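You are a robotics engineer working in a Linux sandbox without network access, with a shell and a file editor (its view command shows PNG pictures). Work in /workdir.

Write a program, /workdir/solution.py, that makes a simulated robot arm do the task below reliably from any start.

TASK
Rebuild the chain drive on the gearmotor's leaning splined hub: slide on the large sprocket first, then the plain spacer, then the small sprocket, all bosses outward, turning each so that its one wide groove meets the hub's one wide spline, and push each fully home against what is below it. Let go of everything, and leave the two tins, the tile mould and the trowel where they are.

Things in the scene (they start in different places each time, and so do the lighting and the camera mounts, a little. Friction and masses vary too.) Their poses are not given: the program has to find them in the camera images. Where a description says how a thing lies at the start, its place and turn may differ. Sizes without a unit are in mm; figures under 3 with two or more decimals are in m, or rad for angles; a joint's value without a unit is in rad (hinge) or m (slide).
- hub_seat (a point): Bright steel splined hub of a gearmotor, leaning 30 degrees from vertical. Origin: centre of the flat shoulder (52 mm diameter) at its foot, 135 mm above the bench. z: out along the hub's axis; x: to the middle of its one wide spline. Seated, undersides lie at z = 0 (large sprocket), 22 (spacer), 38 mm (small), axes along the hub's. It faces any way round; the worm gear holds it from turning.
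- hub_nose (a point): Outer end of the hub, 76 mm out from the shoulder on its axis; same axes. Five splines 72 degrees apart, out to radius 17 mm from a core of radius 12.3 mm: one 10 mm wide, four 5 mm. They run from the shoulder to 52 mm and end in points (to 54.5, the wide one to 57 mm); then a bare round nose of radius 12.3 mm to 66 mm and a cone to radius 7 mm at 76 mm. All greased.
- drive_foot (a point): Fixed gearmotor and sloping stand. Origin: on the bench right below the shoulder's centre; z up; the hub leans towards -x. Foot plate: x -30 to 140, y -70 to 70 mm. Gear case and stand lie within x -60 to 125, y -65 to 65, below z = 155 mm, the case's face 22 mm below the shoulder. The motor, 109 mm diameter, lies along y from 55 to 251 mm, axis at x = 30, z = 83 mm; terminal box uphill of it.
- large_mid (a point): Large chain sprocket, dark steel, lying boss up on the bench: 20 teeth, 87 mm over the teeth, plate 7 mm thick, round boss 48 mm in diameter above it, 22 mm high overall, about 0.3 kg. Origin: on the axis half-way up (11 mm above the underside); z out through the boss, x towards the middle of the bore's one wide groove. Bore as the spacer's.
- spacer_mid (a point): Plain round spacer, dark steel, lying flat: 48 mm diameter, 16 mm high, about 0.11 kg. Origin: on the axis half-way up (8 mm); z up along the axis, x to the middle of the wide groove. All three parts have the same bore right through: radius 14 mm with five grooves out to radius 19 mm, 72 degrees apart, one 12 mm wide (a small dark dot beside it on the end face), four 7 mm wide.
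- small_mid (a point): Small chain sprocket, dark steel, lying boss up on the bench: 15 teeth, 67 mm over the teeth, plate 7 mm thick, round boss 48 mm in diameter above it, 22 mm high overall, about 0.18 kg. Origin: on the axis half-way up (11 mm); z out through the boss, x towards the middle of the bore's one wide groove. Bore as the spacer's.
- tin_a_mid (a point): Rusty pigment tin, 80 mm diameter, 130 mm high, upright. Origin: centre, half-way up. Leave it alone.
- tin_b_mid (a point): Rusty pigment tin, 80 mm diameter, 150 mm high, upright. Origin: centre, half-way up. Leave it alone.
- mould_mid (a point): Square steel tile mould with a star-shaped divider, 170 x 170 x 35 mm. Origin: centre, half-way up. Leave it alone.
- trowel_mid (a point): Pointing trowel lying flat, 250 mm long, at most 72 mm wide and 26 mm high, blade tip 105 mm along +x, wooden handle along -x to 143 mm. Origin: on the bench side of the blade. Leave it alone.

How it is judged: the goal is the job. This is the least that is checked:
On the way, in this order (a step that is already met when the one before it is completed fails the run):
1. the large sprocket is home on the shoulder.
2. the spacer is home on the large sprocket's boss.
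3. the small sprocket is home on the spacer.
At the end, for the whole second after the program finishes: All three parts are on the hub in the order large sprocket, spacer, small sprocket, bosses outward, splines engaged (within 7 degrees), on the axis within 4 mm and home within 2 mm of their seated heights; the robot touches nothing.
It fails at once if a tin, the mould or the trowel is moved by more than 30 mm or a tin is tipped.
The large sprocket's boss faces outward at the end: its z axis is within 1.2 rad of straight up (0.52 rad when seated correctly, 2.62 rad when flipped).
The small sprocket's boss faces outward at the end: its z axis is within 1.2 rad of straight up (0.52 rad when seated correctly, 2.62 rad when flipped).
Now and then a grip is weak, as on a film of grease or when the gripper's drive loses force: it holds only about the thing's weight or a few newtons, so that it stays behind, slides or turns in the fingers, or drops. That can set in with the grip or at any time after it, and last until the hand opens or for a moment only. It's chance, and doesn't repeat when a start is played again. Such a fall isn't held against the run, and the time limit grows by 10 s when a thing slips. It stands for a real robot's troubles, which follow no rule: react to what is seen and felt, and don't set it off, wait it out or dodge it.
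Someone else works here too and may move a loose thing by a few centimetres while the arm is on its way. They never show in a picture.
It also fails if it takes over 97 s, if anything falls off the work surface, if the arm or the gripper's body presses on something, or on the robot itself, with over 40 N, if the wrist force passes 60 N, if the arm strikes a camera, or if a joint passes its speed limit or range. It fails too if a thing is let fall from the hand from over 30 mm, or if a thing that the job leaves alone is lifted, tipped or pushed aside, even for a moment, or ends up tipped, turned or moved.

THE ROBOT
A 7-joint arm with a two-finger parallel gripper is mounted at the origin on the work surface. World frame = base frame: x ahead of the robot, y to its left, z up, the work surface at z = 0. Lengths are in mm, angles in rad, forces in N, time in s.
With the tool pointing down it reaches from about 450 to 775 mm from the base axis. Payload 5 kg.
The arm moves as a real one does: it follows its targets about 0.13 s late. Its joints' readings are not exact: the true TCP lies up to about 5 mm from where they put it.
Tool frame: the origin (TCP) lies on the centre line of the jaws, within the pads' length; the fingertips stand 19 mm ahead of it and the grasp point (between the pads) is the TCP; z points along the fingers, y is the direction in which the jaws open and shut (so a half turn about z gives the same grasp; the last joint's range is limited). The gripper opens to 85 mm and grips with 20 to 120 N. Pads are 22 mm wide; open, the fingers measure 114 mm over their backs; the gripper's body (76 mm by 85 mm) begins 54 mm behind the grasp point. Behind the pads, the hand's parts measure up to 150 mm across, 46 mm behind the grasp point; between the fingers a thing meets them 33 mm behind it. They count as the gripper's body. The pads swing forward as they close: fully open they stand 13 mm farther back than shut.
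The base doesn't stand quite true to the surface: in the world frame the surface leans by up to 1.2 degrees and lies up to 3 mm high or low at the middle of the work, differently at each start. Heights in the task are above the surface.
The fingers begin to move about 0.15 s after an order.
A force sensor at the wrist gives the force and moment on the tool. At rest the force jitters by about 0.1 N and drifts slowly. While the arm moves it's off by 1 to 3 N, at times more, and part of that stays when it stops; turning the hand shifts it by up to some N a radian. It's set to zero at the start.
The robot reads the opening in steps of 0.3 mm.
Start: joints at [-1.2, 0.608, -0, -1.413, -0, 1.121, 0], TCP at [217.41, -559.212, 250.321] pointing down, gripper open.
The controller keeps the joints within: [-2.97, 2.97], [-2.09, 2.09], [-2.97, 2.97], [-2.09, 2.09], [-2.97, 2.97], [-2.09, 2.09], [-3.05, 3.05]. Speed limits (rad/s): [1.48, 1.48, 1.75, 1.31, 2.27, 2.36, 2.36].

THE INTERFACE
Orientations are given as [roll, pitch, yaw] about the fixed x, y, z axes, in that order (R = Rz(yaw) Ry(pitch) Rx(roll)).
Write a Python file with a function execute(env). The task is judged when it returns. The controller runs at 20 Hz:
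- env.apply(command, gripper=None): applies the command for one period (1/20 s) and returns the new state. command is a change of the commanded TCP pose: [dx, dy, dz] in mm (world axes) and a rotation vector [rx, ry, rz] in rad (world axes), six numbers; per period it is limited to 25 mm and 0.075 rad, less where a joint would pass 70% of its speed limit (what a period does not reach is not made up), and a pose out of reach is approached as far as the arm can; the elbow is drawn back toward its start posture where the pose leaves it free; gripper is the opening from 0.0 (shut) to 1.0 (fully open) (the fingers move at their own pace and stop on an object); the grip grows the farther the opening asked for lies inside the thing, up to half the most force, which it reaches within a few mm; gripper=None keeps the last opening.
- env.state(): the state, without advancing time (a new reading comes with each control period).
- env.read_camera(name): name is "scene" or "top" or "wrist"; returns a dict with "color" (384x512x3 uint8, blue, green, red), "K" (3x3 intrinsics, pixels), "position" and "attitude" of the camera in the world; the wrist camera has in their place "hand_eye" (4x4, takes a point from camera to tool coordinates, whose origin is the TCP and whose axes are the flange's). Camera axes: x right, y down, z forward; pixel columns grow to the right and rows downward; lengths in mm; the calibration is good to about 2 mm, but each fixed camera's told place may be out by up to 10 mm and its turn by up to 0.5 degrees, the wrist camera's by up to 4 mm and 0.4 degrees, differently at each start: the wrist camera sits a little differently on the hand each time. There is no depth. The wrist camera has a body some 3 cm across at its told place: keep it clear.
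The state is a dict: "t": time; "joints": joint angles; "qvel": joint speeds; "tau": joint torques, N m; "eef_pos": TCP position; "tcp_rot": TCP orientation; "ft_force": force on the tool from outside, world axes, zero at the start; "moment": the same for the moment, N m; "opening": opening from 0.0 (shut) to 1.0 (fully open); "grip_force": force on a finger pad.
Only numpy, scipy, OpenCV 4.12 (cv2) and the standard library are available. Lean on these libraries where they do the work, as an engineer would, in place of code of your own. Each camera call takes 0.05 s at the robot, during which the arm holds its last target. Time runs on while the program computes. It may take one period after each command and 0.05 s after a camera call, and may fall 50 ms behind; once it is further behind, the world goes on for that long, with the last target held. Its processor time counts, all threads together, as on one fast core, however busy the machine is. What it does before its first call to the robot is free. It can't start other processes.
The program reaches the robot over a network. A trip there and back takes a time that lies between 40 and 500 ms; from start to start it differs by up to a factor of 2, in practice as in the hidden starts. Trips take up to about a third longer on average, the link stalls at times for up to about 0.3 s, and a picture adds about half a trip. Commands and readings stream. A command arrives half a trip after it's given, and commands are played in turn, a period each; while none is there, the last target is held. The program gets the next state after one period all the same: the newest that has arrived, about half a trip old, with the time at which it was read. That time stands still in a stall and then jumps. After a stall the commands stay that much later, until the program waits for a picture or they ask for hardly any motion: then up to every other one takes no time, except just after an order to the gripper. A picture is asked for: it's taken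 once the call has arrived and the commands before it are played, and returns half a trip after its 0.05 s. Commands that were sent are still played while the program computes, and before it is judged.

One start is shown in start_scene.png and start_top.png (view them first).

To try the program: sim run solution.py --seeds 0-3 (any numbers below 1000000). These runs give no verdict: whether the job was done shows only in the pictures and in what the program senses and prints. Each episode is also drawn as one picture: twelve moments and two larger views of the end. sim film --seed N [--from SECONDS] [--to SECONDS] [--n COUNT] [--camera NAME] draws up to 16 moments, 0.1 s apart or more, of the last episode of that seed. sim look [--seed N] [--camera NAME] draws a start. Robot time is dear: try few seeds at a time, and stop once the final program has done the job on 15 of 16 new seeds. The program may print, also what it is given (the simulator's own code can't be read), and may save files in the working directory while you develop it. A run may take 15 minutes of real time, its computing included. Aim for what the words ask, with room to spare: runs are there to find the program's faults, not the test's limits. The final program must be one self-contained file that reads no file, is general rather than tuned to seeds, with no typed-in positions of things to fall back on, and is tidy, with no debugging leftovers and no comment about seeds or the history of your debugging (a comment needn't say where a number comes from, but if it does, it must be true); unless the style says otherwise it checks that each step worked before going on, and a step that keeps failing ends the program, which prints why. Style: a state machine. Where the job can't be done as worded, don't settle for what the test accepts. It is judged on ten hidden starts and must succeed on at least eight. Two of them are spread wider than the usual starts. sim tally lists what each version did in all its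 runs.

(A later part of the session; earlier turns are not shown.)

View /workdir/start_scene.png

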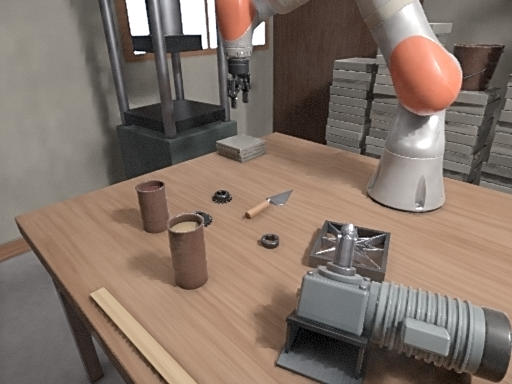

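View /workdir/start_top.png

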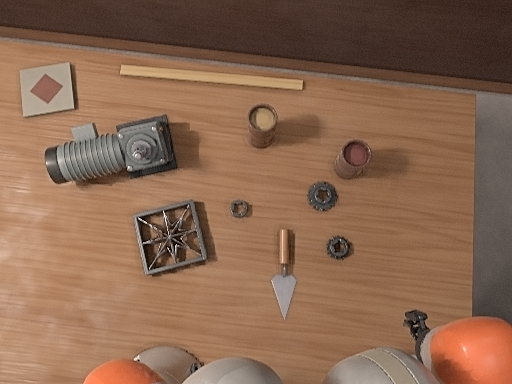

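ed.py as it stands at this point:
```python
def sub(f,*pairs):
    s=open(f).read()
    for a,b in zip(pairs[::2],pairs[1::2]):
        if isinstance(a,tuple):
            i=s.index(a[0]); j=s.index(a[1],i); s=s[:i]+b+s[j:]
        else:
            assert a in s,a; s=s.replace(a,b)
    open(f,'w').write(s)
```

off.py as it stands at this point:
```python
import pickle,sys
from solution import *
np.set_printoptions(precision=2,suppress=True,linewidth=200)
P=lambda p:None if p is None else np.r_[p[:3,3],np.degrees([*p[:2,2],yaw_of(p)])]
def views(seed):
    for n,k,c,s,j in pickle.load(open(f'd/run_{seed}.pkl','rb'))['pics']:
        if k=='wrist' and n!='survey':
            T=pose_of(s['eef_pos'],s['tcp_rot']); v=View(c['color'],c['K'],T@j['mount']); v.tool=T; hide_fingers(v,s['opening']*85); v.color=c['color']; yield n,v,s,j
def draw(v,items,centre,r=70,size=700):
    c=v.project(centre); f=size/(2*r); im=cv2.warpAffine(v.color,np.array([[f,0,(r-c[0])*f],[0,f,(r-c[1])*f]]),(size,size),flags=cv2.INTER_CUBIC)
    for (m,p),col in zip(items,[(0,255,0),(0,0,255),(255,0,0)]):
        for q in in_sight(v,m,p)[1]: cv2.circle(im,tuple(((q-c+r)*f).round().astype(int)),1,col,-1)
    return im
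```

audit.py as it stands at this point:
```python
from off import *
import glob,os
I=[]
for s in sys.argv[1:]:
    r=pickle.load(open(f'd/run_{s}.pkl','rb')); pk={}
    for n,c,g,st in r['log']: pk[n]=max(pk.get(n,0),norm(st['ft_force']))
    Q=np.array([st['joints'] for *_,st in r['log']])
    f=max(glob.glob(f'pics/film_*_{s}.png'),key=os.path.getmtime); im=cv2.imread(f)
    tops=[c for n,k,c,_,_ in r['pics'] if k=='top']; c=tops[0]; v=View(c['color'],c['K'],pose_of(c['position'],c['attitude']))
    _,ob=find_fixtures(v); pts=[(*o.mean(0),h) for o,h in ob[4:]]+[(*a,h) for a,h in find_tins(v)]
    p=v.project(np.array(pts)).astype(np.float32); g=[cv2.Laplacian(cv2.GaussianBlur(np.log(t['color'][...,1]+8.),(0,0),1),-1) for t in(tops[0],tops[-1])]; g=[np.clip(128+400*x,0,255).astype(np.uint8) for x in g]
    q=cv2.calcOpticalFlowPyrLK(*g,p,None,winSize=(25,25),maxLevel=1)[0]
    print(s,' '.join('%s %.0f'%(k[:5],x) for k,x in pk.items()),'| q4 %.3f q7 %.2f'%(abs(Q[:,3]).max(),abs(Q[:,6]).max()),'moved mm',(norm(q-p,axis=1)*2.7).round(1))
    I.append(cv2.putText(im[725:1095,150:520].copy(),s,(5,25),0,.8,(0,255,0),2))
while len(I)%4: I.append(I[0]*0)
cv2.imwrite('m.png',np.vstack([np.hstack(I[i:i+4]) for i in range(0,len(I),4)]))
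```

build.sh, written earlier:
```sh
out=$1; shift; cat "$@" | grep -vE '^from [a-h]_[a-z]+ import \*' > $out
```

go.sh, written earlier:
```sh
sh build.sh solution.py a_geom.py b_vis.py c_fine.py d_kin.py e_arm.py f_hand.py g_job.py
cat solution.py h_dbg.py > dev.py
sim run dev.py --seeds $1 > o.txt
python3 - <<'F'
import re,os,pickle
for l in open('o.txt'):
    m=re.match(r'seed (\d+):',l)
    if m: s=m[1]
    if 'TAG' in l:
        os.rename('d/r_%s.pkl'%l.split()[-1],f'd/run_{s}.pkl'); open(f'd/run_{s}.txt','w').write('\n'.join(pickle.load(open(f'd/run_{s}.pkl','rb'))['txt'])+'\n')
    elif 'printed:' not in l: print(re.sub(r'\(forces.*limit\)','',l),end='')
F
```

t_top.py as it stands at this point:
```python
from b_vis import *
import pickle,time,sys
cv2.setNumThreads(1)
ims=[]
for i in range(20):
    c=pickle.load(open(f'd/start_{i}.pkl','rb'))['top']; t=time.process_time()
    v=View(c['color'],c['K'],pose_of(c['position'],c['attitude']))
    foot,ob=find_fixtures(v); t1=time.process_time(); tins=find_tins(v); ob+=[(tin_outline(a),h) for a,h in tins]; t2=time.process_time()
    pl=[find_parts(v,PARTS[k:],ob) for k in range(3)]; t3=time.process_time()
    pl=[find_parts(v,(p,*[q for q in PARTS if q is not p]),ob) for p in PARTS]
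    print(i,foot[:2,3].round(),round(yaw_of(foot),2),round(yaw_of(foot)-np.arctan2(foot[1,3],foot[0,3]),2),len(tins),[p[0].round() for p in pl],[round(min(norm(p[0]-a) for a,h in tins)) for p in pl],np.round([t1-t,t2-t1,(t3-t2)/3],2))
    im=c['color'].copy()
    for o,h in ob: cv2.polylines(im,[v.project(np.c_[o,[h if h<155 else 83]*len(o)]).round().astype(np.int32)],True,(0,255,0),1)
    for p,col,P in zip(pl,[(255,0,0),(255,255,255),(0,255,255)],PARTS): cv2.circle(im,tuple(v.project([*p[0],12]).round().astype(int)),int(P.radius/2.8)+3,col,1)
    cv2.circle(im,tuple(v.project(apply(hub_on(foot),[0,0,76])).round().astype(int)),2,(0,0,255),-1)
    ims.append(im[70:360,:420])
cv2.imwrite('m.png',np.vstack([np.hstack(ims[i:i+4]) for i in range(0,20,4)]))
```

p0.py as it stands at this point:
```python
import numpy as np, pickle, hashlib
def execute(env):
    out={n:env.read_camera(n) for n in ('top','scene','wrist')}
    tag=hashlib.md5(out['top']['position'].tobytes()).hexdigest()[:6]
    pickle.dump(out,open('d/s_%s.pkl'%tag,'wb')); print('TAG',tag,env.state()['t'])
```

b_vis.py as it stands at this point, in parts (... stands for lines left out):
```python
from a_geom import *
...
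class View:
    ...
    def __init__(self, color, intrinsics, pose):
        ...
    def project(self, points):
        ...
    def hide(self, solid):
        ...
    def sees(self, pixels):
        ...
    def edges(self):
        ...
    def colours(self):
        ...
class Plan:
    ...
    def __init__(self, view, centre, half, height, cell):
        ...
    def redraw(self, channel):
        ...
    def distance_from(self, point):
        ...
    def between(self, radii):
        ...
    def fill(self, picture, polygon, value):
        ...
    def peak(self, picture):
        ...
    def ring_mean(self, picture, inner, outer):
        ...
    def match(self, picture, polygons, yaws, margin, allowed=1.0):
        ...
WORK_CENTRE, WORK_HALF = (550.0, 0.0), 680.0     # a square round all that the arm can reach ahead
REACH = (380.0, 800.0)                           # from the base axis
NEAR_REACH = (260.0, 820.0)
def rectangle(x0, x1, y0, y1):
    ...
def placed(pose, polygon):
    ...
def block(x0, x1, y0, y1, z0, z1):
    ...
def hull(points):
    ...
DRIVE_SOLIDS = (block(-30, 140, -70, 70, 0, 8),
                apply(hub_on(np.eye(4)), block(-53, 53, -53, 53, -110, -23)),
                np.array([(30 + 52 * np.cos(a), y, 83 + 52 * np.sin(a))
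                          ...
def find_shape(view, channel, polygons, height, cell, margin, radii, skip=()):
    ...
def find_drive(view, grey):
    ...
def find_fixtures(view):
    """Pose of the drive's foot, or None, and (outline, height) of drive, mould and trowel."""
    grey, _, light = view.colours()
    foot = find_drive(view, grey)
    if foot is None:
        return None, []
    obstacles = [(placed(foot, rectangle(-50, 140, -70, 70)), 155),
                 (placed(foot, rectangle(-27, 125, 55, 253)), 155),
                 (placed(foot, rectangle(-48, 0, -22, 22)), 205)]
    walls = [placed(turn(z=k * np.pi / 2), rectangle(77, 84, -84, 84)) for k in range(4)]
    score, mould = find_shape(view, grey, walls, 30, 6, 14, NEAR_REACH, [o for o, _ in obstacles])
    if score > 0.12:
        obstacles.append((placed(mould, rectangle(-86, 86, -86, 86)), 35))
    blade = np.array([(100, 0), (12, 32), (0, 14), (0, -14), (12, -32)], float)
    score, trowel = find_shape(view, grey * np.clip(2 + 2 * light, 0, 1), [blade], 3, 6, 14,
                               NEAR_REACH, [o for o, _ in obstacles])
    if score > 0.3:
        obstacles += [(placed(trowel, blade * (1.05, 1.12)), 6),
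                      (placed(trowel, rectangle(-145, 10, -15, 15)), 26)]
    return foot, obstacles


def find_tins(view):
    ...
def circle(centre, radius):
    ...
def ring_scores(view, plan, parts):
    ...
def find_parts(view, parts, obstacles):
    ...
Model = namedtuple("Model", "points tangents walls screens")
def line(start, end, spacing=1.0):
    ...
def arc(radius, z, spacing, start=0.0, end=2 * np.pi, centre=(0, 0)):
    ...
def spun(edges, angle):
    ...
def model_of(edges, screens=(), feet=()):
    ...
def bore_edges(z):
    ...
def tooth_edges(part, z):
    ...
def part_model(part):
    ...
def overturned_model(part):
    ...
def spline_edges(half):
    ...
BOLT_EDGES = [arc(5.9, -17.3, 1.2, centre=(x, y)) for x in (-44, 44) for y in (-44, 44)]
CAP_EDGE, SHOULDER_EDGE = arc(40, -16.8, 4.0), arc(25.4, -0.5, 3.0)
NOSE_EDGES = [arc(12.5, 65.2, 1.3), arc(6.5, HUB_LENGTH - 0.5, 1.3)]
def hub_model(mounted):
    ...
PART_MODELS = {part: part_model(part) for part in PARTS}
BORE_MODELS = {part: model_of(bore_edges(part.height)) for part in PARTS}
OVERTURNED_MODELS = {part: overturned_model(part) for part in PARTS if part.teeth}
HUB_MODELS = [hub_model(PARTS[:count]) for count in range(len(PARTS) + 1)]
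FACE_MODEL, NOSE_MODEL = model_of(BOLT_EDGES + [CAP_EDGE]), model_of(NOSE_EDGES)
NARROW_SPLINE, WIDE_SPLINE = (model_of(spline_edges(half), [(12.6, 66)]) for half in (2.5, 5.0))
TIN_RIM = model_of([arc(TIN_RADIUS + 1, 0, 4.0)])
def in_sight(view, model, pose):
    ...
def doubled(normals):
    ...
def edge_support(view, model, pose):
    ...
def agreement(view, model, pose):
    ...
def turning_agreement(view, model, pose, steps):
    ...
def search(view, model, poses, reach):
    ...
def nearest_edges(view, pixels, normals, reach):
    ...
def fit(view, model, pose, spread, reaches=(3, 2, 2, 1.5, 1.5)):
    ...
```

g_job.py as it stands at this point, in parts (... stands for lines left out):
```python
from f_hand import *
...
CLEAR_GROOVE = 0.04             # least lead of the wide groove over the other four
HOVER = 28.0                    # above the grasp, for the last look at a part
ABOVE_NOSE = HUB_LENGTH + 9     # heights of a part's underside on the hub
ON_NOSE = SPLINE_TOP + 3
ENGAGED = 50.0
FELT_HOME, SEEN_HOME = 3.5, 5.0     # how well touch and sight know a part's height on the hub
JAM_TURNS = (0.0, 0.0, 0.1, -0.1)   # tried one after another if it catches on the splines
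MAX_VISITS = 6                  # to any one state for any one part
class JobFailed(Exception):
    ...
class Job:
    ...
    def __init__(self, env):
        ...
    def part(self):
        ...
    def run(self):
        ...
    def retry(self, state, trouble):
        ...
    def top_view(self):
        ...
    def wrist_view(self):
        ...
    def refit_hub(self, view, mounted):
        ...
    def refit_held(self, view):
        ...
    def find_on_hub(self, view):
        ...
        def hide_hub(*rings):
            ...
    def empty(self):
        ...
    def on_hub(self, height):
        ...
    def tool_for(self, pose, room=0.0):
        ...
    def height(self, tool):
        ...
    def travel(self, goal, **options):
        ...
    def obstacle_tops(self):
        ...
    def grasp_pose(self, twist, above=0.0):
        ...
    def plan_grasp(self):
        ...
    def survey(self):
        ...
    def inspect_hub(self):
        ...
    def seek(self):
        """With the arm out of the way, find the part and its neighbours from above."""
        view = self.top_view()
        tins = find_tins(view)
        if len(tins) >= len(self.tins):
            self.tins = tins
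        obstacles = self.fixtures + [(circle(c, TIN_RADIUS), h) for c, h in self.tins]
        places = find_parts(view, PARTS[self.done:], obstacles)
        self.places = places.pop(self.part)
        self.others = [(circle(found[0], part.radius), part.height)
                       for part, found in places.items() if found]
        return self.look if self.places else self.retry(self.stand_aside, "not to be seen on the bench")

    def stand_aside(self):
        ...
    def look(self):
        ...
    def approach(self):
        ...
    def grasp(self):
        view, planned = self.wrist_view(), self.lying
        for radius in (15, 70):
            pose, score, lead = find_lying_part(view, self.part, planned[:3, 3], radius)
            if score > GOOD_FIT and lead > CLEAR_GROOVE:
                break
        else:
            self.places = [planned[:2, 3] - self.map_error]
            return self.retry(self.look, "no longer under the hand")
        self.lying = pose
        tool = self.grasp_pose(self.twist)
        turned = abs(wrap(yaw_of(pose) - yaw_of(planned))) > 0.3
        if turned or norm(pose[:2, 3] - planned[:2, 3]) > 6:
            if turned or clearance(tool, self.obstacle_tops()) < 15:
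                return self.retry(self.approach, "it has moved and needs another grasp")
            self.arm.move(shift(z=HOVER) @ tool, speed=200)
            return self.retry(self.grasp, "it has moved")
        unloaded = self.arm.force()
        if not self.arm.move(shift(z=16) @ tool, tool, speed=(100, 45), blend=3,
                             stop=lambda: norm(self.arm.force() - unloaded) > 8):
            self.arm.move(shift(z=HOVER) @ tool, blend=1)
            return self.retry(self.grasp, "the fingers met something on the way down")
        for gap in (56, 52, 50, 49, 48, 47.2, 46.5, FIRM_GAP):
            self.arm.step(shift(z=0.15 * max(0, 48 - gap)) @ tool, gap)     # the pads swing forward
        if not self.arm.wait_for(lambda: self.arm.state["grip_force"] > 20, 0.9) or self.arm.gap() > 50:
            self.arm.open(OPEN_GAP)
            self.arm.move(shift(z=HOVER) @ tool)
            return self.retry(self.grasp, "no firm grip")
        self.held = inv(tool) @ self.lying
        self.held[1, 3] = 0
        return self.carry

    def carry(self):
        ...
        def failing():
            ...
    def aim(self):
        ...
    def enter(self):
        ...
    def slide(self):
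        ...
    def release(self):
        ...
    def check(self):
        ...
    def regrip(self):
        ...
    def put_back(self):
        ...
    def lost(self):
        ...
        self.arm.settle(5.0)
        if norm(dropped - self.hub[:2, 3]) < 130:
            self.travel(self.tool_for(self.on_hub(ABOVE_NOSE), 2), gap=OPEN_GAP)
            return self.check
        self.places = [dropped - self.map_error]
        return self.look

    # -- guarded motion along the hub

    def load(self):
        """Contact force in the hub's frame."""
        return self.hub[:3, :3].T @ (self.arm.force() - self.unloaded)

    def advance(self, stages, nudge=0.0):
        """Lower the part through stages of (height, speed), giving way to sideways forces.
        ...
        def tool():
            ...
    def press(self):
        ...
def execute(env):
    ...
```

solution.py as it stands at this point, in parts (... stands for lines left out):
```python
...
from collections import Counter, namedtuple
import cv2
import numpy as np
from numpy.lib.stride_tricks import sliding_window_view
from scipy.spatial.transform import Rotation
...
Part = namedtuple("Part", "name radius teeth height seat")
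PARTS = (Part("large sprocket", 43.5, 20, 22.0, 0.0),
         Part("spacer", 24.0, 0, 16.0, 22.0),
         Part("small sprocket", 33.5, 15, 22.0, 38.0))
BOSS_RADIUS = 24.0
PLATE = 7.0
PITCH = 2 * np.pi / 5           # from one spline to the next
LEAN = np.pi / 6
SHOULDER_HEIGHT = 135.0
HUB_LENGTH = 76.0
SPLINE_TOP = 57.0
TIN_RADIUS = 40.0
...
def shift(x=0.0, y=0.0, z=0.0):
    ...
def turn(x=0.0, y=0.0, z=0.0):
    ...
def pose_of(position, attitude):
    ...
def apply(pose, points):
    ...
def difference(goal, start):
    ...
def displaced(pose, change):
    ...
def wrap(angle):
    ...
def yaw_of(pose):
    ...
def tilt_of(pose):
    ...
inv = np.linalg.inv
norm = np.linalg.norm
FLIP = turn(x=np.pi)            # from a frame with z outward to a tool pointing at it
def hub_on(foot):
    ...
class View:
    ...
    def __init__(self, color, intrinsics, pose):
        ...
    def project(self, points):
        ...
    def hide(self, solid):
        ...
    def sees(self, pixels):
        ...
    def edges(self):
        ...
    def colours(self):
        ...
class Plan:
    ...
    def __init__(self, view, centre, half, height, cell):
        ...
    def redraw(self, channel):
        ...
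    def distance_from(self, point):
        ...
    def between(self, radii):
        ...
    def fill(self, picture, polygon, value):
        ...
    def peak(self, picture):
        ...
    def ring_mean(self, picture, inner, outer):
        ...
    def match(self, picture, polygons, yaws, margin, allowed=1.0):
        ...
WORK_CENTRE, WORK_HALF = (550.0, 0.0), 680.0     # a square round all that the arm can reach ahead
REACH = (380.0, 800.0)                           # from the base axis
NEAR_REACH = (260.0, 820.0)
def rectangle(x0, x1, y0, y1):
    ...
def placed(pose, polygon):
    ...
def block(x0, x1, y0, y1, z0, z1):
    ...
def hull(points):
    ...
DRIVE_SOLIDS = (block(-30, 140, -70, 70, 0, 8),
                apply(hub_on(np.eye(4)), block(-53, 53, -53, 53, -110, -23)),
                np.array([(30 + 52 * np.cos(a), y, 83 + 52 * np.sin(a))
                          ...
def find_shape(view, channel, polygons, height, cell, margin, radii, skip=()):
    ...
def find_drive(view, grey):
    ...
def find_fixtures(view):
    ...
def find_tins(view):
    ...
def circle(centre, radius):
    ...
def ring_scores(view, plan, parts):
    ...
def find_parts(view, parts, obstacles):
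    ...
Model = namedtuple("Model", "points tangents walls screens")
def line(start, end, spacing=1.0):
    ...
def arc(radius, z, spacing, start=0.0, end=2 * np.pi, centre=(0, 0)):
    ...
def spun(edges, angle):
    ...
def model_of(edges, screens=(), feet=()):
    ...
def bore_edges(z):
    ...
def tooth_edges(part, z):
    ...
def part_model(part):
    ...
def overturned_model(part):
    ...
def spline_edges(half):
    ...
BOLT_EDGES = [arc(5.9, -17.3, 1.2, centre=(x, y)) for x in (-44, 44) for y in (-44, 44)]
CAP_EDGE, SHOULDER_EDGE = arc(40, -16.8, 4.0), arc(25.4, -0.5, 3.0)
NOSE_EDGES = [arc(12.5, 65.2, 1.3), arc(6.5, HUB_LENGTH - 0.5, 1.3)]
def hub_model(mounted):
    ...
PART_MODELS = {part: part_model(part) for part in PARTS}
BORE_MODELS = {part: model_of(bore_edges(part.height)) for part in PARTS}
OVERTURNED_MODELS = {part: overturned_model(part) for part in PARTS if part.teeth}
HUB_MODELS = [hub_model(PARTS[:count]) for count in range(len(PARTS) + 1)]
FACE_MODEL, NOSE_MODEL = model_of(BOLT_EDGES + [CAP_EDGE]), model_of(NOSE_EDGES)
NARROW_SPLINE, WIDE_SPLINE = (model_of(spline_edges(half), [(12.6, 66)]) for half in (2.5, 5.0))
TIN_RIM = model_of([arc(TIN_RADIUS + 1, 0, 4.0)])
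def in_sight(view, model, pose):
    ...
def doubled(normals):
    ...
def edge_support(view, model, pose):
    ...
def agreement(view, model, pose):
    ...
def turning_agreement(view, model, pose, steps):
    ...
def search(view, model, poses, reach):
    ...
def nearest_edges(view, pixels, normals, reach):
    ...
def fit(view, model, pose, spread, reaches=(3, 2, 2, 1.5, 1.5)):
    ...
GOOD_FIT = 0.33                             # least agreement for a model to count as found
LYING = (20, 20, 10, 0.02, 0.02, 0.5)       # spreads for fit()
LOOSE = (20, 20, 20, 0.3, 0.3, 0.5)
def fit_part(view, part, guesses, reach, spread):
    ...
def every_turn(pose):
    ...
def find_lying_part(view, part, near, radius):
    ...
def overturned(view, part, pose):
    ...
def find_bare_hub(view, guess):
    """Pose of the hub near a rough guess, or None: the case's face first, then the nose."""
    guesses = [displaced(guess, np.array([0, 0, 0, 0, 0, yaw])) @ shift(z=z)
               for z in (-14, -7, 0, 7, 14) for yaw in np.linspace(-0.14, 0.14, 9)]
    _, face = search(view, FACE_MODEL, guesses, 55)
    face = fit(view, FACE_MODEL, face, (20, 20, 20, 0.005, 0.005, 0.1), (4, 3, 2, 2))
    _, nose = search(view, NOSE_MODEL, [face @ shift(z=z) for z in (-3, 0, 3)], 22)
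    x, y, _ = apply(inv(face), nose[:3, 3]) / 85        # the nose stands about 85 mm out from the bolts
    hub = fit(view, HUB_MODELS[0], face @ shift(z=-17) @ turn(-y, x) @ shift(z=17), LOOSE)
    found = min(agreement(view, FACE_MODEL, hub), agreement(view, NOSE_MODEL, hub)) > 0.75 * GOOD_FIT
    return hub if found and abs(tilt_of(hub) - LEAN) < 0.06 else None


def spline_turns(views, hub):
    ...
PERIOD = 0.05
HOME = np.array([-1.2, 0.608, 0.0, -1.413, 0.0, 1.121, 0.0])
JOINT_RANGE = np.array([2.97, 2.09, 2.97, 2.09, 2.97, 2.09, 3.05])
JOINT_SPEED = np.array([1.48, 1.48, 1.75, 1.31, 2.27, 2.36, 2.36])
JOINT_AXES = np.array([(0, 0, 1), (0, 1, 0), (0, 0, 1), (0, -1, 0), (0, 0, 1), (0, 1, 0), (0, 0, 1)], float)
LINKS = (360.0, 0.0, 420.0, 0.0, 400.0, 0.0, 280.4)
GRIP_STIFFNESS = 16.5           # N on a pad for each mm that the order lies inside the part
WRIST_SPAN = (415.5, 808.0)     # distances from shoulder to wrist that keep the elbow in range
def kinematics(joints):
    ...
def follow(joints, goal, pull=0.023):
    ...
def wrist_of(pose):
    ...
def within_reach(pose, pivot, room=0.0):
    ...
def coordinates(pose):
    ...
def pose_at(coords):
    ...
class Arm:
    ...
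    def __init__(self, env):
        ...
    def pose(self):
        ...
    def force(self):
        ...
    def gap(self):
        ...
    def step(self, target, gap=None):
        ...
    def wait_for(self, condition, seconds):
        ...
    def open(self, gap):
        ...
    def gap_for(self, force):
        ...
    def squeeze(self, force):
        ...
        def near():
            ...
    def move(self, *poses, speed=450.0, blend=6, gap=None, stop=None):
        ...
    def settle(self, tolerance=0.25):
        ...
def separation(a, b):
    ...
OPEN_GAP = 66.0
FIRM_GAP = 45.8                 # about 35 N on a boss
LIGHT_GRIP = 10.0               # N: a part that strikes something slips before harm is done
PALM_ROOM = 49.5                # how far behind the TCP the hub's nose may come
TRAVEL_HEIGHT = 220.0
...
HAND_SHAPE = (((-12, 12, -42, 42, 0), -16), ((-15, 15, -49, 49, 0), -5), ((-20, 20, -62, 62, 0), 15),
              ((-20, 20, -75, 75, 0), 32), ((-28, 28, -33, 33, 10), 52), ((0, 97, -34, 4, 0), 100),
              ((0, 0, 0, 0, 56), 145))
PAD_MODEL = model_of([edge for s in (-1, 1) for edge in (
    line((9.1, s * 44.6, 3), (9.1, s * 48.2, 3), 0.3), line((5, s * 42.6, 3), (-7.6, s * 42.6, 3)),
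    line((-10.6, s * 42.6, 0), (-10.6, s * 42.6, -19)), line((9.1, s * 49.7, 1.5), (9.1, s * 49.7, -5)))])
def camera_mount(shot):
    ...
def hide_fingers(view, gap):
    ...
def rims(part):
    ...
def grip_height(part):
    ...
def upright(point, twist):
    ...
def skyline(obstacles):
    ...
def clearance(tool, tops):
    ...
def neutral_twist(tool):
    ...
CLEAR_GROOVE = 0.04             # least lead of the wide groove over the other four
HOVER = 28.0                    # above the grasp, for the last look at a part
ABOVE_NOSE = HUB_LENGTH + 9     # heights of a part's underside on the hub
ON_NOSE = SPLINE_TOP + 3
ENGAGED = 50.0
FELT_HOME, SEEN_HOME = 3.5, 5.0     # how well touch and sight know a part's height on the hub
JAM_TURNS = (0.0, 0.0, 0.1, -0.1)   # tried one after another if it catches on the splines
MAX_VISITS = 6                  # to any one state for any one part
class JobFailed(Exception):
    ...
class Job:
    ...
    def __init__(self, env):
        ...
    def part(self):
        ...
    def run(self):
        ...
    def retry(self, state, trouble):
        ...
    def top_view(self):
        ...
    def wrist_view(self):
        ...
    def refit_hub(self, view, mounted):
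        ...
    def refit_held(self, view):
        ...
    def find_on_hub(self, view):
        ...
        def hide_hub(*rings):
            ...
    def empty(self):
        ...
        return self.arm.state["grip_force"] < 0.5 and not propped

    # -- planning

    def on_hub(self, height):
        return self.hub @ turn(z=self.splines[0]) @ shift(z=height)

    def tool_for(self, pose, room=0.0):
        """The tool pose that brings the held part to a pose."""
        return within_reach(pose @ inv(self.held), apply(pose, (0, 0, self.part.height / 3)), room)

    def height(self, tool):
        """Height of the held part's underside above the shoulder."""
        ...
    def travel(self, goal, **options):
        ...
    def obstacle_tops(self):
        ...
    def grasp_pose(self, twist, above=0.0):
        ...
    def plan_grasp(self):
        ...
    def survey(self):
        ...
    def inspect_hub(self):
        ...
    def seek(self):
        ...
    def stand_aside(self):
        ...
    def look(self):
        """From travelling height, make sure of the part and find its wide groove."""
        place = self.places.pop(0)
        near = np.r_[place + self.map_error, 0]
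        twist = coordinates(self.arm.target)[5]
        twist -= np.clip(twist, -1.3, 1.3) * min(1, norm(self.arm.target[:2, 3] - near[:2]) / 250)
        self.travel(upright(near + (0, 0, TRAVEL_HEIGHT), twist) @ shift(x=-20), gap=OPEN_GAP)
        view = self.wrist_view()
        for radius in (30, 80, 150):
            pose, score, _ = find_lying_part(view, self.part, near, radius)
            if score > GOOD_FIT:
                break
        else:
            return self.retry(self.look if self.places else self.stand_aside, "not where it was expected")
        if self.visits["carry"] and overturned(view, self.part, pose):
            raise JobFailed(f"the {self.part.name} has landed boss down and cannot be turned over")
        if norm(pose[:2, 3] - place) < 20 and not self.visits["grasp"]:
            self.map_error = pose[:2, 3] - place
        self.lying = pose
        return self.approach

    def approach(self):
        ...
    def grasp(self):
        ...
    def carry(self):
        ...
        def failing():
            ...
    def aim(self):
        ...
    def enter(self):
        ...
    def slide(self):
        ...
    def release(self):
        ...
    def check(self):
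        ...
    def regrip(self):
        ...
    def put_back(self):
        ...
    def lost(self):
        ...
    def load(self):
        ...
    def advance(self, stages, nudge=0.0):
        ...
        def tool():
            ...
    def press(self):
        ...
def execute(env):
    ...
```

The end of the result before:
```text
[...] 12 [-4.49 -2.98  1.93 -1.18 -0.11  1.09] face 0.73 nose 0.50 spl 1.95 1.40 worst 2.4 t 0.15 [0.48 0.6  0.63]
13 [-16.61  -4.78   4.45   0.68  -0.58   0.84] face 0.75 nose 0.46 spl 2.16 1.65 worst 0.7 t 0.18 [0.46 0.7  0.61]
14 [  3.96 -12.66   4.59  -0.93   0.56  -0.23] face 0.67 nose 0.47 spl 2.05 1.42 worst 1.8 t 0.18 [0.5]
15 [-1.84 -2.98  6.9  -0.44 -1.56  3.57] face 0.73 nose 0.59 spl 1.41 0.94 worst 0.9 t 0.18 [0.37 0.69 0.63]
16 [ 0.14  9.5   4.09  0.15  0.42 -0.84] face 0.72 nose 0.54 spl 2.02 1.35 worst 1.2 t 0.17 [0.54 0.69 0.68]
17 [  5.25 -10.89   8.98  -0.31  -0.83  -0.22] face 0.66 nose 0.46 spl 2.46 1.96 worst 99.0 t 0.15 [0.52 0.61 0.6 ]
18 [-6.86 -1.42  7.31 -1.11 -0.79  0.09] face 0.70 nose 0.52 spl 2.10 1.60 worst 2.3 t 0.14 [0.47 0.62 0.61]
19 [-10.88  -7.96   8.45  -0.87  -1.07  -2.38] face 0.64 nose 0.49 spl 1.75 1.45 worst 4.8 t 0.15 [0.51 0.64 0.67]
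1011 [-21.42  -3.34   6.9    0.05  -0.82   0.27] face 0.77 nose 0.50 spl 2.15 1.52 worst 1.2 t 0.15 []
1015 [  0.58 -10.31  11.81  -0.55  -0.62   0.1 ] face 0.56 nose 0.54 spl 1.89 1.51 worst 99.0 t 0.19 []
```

```bash
cd /workdir; python3 - <<'E'
from ed import sub
sub('c_fine.py',"for z in (-14, -7, 0, 7, 14)","for z in range(-21, 22, 7)","FACE_MODEL, guesses, 55)\n","FACE_MODEL, guesses, 55)\n    _, face = search(view, FACE_MODEL, [face @ shift(z=z) for z in range(-8, 9, 4)], 6)\n")
sub('g_job.py',"        near = np.r_[place + self.map_error, 0]\n","        near = self.on_bench(place + self.map_error)\n",
"    def tool_for(",'''    def on_bench(self, place):
        """The point of the bench at a place; the drive's pose tells how the bench leans."""
        foot = self.hub @ inv(hub_on(np.eye(4)))
        return np.r_[place, foot[2, 3] - foot[:2, 2] @ (place - foot[:2, 3])]

    def tool_for(''')
E
sh build.sh solution.py a_geom.py b_vis.py c_fine.py d_kin.py e_arm.py f_hand.py g_job.py
python3 - <<'E'
from off import *
e=[]
for seed in range(1,20):
    for n,v,s,j in views(seed):
        if n=='grasp':
            J=Job.__new__(Job); J.hub=j['hub']; e.append((j['lying'][2,3],j['lying'][2,3]-J.on_bench(j['lying'][:2,3])[2]))
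e=np.array(e); print(e.mean(0),e.std(0),abs(e).max(0))
E
sed -i "s/('top','scene','wrist')/('top','wrist')/" p0.py; sim run p0.py --seeds 20-49 > o.txt; grep -E "^seed.*ran|TAG" o.txt | paste - - | while read a s b c d e tag t; do mv d/s_$tag.pkl d/start_${s%:}.pkl; done
cat > t_top.py <<'E'
from off import *
ims=[]
for i in range(20,50):
    o=pickle.load(open(f'd/start_{i}.pkl','rb')); c=o['top']
    v=View(c['color'],c['K'],pose_of(c['position'],c['attitude']))
    foot,ob=find_fixtures(v); tins=find_tins(v); ob+=[(circle(a,40),h) for a,h in tins]
    pl=find_parts(v,PARTS,ob); pl=[pl[p] for p in PARTS]
    print(i,round(norm(foot[:2,3])),len(ob),[round(norm(p[0])) for p in pl],[round(min(norm(p[0]-a) for a,h in tins)) for p in pl],(camera_mount(o['wrist'])-o['wrist']['hand_eye'])[:3,3])
    im=c['color'].copy()
    for o,h in ob: cv2.polylines(im,[v.project(np.c_[o,[h if h<155 else 83]*len(o)]).round().astype(np.int32)],True,(0,255,0),1)
    for p,col,P in zip(pl,[(255,0,0),(255,255,255),(0,255,255)],PARTS): cv2.circle(im,tuple(v.project([*p[0],12]).round().astype(int)),int(P.radius/2.8)+3,col,1)
    ims.append(im[80:350,10:400])
cv2.imwrite('m.png',np.vstack([np.hstack(ims[i:i+5]) for i in range(0,30,5)]))
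E
python3 t_top.py
```

View /workdir/m.png

```text
[4.12 1.73] [3.54 3.23] [12.25 11.29]
20 604 8 [447, 555, 660] [320, 194, 107] [-0.38 -0.58  0.94]
21 672 8 [608, 574, 711] [160, 218, 103] [-1.65 -0.38  0.63]
22 608 8 [603, 697, 550] [123, 103, 247] [ 1.1  -0.9  -1.59]
23 651 8 [578, 591, 698] [206, 267, 113] [ 0.39 -0.56  2.93]
24 600 8 [693, 634, 483] [128, 154, 251] [-3.5   2.64 -1.35]
25 575 8 [599, 708, 451] [136, 97, 289] [1.39 2.14 0.17]
26 607 8 [632, 555, 567] [118, 192, 238] [2.9  0.55 0.61]
27 643 8 [667, 694, 439] [151, 98, 296] [-0.38 -2.57 -1.87]
28 676 8 [535, 585, 680] [230, 199, 114] [-2.04  1.48 -2.02]
29 584 8 [576, 533, 563] [180, 223, 170] [ 1.52 -0.76  1.52]
30 586 8 [598, 547, 503] [149, 212, 233] [ 2.04 -0.4  -1.99]
31 655 8 [674, 438, 591] [135, 343, 177] [-2.32 -3.03  0.27]
32 605 8 [624, 526, 662] [131, 213, 126] [-0.63  0.32  1.18]
33 629 8 [473, 550, 690] [270, 237, 132] [-3.67 -0.23 -1.64]
34 592 8 [465, 566, 469] [288, 190, 253] [2.06 1.36 0.34]
35 611 8 [655, 483, 666] [134, 288, 107] [ 2.18 -1.09 -2.88]
36 608 8 [611, 703, 593] [178, 95, 175] [-0.62 -1.74 -2.31]
37 626 8 [530, 595, 516] [261, 154, 229] [ 1.09  0.8  -3.04]
38 622 8 [453, 628, 617] [322, 216, 112] [ 1.7  -1.02  0.88]
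39 629 8 [666, 646, 661] [107, 147, 112] [-1.77 -2.   -0.36]
40 638 8 [606, 461, 519] [124, 270, 226] [ 0.44  2.38 -3.38]
41 669 8 [482, 582, 561] [208, 111, 209] [-2.6  -0.15  2.48]
42 657 8 [488, 557, 560] [270, 261, 245] [ 0.19  1.21 -0.3 ]
43 627 8 [644, 628, 458] [164, 120, 290] [-3.   -0.12  0.26]
44 590 8 [621, 527, 461] [122, 202, 279] [-0.06  2.31  2.45]
45 646 8 [643, 636, 599] [182, 221, 154] [ 1.73  0.02 -1.34]
46 652 8 [641, 664, 580] [135, 129, 227] [-2.76 -0.12 -0.53]
47 673 8 [565, 460, 621] [201, 279, 183] [-1.77  0.36 -2.92]
48 672 8 [571, 431, 694] [215, 339, 189] [-3.51  2.17 -2.13]
49 638 8 [630, 682, 459] [128, 421, 308] [-1.89 -1.77 -0.39]
```

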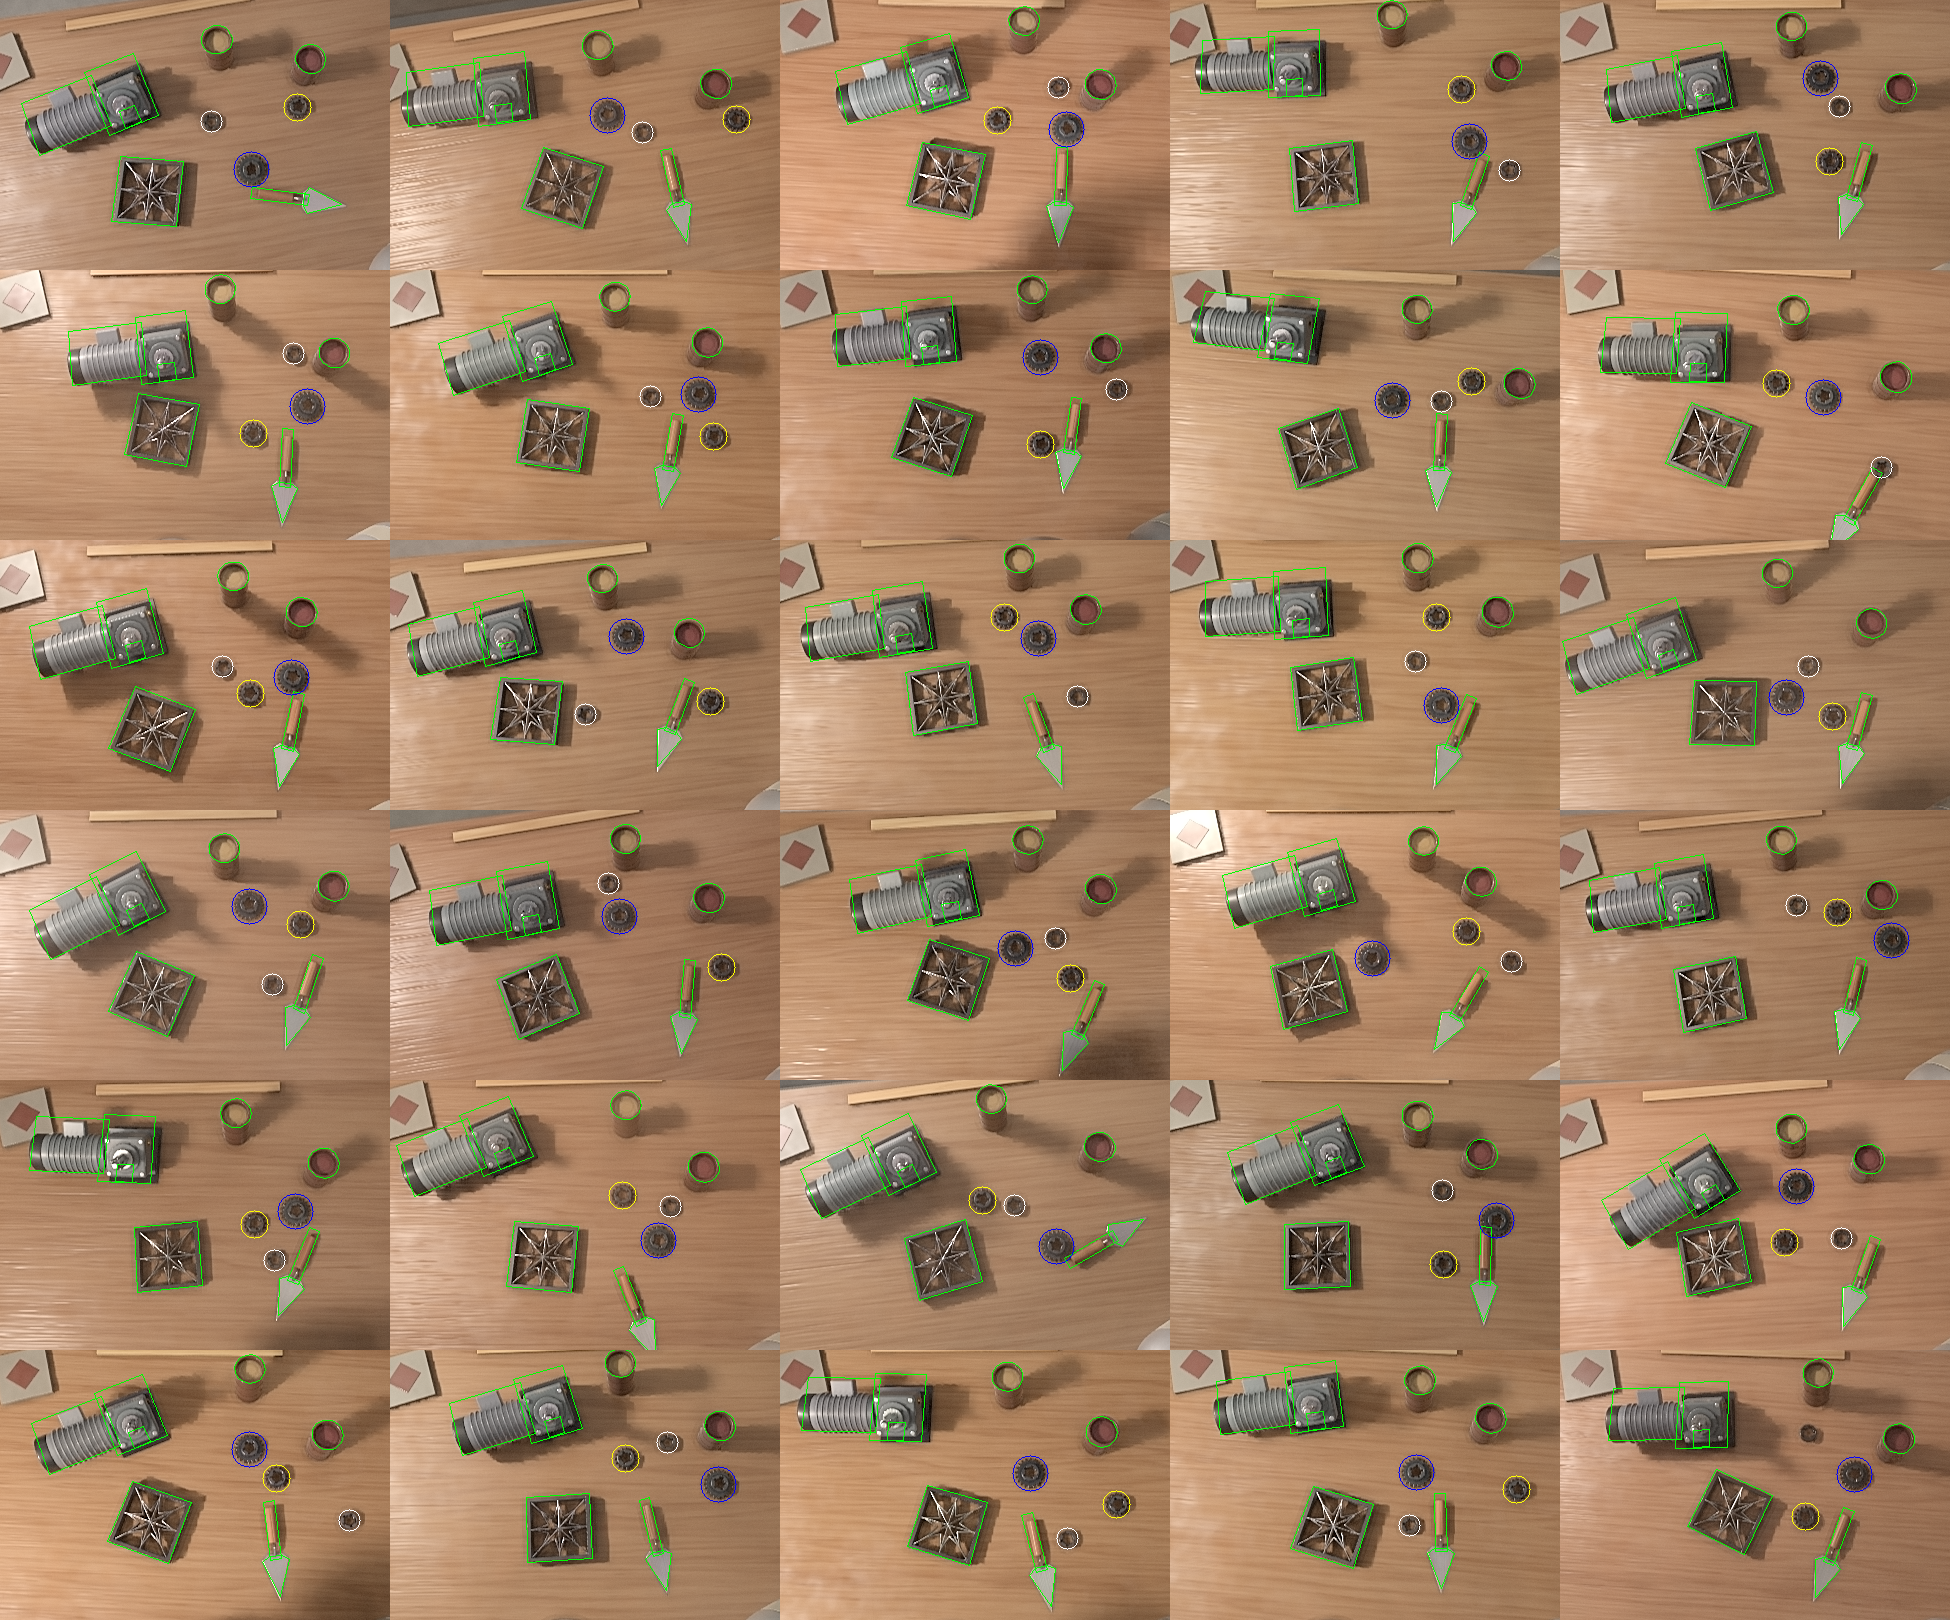

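```bash
cd /workdir; python3 - <<'E'
from off import *
I=[]
for i,k in((29,1),(43,0),(42,0),(30,0),(33,0),(23,0)):
    c=pickle.load(open(f'd/start_{i}.pkl','rb'))['top']; v=View(c['color'],c['K'],pose_of(c['position'],c['attitude'])); v.color=c['color']
    foot,ob=find_fixtures(v); p=find_parts(v,PARTS,ob)[PARTS[k]][0]; sk=skyline(ob[-2:])
    I.append(draw(v,[(Model(sk,sk*0+1,sk*0,()),np.eye(4))],np.r_[p*.5+.5*ob[-1][0].mean(0),10],50,600)); print(i,norm(sk[:,:2]-p,axis=1).min())
cv2.imwrite('m.png',np.vstack([np.hstack(I[:3]),np.hstack(I[3:])]))
E
```

View /workdir/m.png

```text
29 12.987860699844882
43 26.953663943887108
42 41.46403747942737
30 43.74381496811426
33 50.54850371305481
23 41.78286929418793
```

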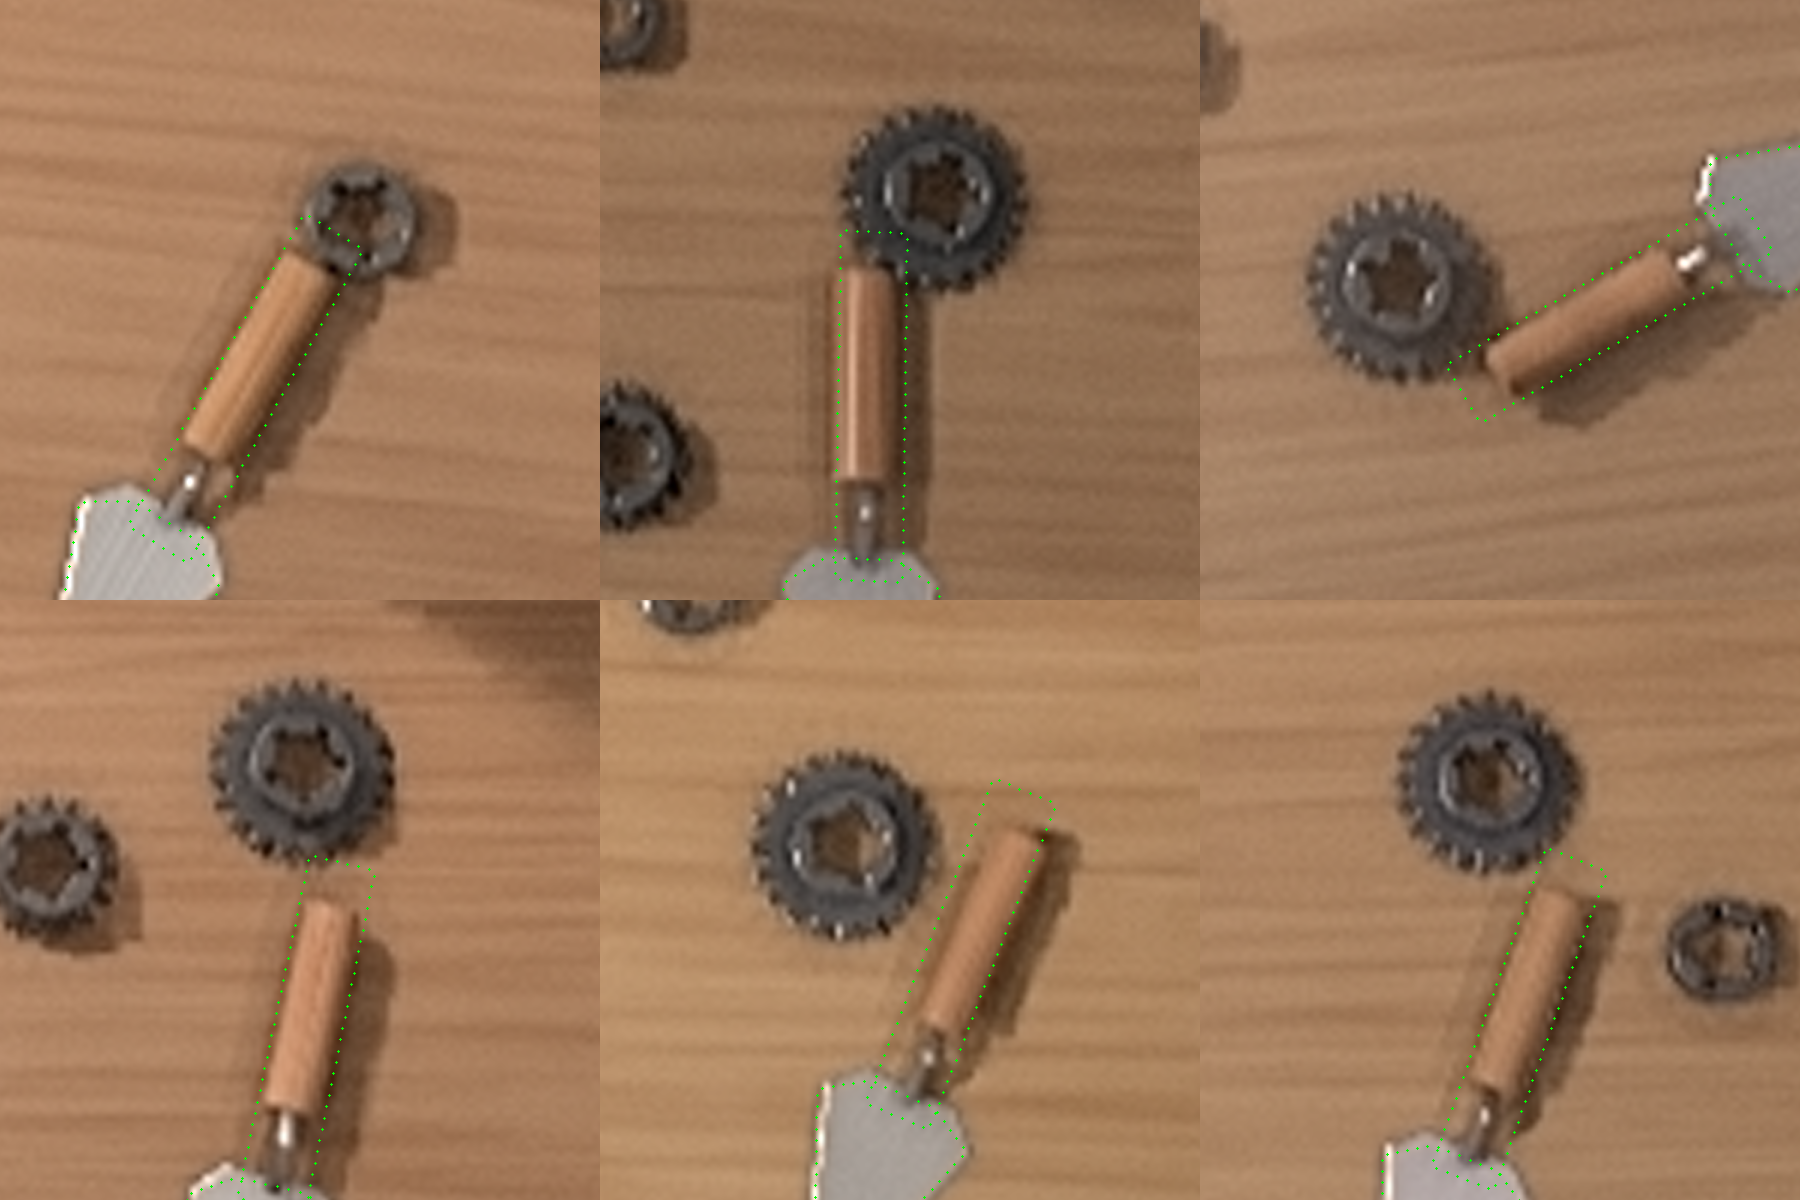

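```bash
cd /workdir; python3 - <<'E'
from ed import sub
sub('b_vis.py',"blade * (1.05, 1.12)","blade * (1.25, 1.12) - (5, 0)","rectangle(-145, 10, -15, 15)","rectangle(-130, 10, -15, 15)")
sub('g_job.py',"        self.held[1, 3] = 0\n","        self.held[1, 3] = 0\n        self.ease_away()\n",
"    # -- guarded motion along the hub\n",'''    # -- motions near contact

    def ease_away(self):
        """Before lifting, draw a part that almost touches a neighbour a little away from it."""
        tops, tool = self.obstacle_tops(), self.arm.target

        def room(pose):
            beside = norm(tops[:, :2] - pose[:2, 3], axis=1).min() - self.part.radius
            return min(beside, clearance(pose, tops) - 3)

        if room(tool) < 10:
            best = max((shift(*step, 1.5) @ tool for step in ((0, 0), *circle(np.zeros(2), 5))), key=room)
            self.arm.move(best, speed=25, blend=2)
''',
"        places = find_parts(view, PARTS[self.done:], obstacles)\n","""        eye, hand = view.pose[:3, 3], apply(self.arm.target, (0, 0, -80))
        behind_hand = eye[:2] + (hand - eye)[:2] * eye[2] / (eye - hand)[2]
        places = find_parts(view, PARTS[self.done:], obstacles + [(circle(behind_hand, 110), hand[2])])
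""")
E
for s in 1011 1015 29 43 36; do sh go.sh $s | grep -vE "drawn|1 run"; grep -E "spline_t|plan_g" d/run_$s.txt; done; python3 audit.py 1011 1015 29 43 36
```

```text
seed 1011: ran (57.16 s, 1.72 s of it while the program computed)
  peaks : {'wrist_N': 32.89, 'joint_speed': 0.6}; upsets: ['large was moved 32 mm at 8.1 s']
    23.2 s, large sprocket: home
    39.0 s, spacer: home
    55.7 s, small sprocket: home
    All three parts are home.
5.23    spline_turns [ 2.88 -2.46  1.99 -1.2 ]
8.58    plan_grasp [-0.7  23.94] [0. 0.]
25.85    plan_grasp [ 0.   49.52] [-12.15  -1.04]
41.34    plan_grasp [ 2.   25.78] [-10.13  -1.07]
seed 1015: ran (58.83 s, 1.62 s of it while the program computed)
  peaks : {'wrist_N': 27.03, 'joint_speed': 0.6}; upsets: ['large was moved 29 mm at 7.6 s']
    22.5 s, large sprocket: home
    38.8 s, spacer: home
    57.4 s, small sprocket: home
    All three parts are home.
5.47    spline_turns [ 2.69 -2.91  1.76 -1.65]
8.27    plan_grasp [-0.7  76.52] [-13.49  11.38]
25.36    plan_grasp [-0.1  27.97] [ 8.6  -5.79]
41.58    plan_grasp [ 2.3  24.18] [12.8  -8.82]
seed 29: ran (52.62 s, 1.62 s of it while the program computed)
  peaks : {'wrist_N': 25.82, 'joint_speed': 0.6}
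    20.8 s, large sprocket: home
    37.3 s, spacer: home
    51.2 s, small sprocket: home
    All three parts are home.
5.13    spline_turns [ 2.47 -2.29  1.92  2.73]
7.90    plan_grasp [-0.5  54.15] [6.83 2.03]
23.62    plan_grasp [ 0.4  12.87] [1.9  0.69]
39.66    plan_grasp [ 0.4  49.96] [6.84 2.37]
seed 43: ran (51.03 s, 1.64 s of it while the program computed)
  peaks : {'wrist_N': 29.61, 'joint_speed': 0.58}
    20.4 s, large sprocket: home
    35.2 s, spacer: home
    49.6 s, small sprocket: home
    All three parts are home.
4.43    spline_turns [2.11 0.54 1.48 1.8 ]
6.96    plan_grasp [ 0.   23.04] [ 4.06 -2.45]
22.81    plan_grasp [ 0.2  28.13] [ 3.06 -0.27]
37.83    plan_grasp [ 0.   49.98] [ 4.58 -4.19]
seed 36: ran (57.43 s, 1.59 s of it while the program computed)
  peaks : {'wrist_N': 29.3, 'joint_speed': 0.59}
    20.9 s, large sprocket: home
    40.6 s, spacer: home
    56.0 s, small sprocket: home
    All three parts are home.
5.07    spline_turns [2.59 0.42 1.59 2.93]
7.73    plan_grasp [-0.4  36.73] [6.36 4.33]
23.88    plan_grasp [ 2.6  16.76] [4.53 6.16]
43.54    plan_grasp [ 0.   33.69] [6.04 3.59]
1011 inspe 4 look 5 appro 4 grasp 10 carry 9 aim 4 enter 4 slide 30 relea 35 check 2 | q4 2.063 q7 2.60 moved mm [0.1 0.3 1.3 0.1]
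1015 inspe 4 look 6 appro 5 grasp 7 carry 10 aim 4 enter 4 slide 25 relea 28 check 3 | q4 2.064 q7 2.67 moved mm [0.  0.3 1.4 0.1]
29 inspe 4 look 6 appro 4 grasp 10 carry 7 aim 6 enter 4 slide 27 relea 27 check 4 | q4 2.080 q7 2.65 moved mm [0.3 0.2 0.1 0. ]
43 inspe 4 look 5 appro 4 grasp 7 carry 11 aim 5 enter 4 slide 20 relea 30 check 2 | q4 2.066 q7 1.65 moved mm [0.1 0.3 0.  0.1]
36 inspe 4 look 6 appro 4 grasp 6 carry 7 aim 4 enter 4 slide 17 relea 30 check 2 | q4 2.064 q7 2.55 moved mm [0.1 0.3 0.1 0.1]
```

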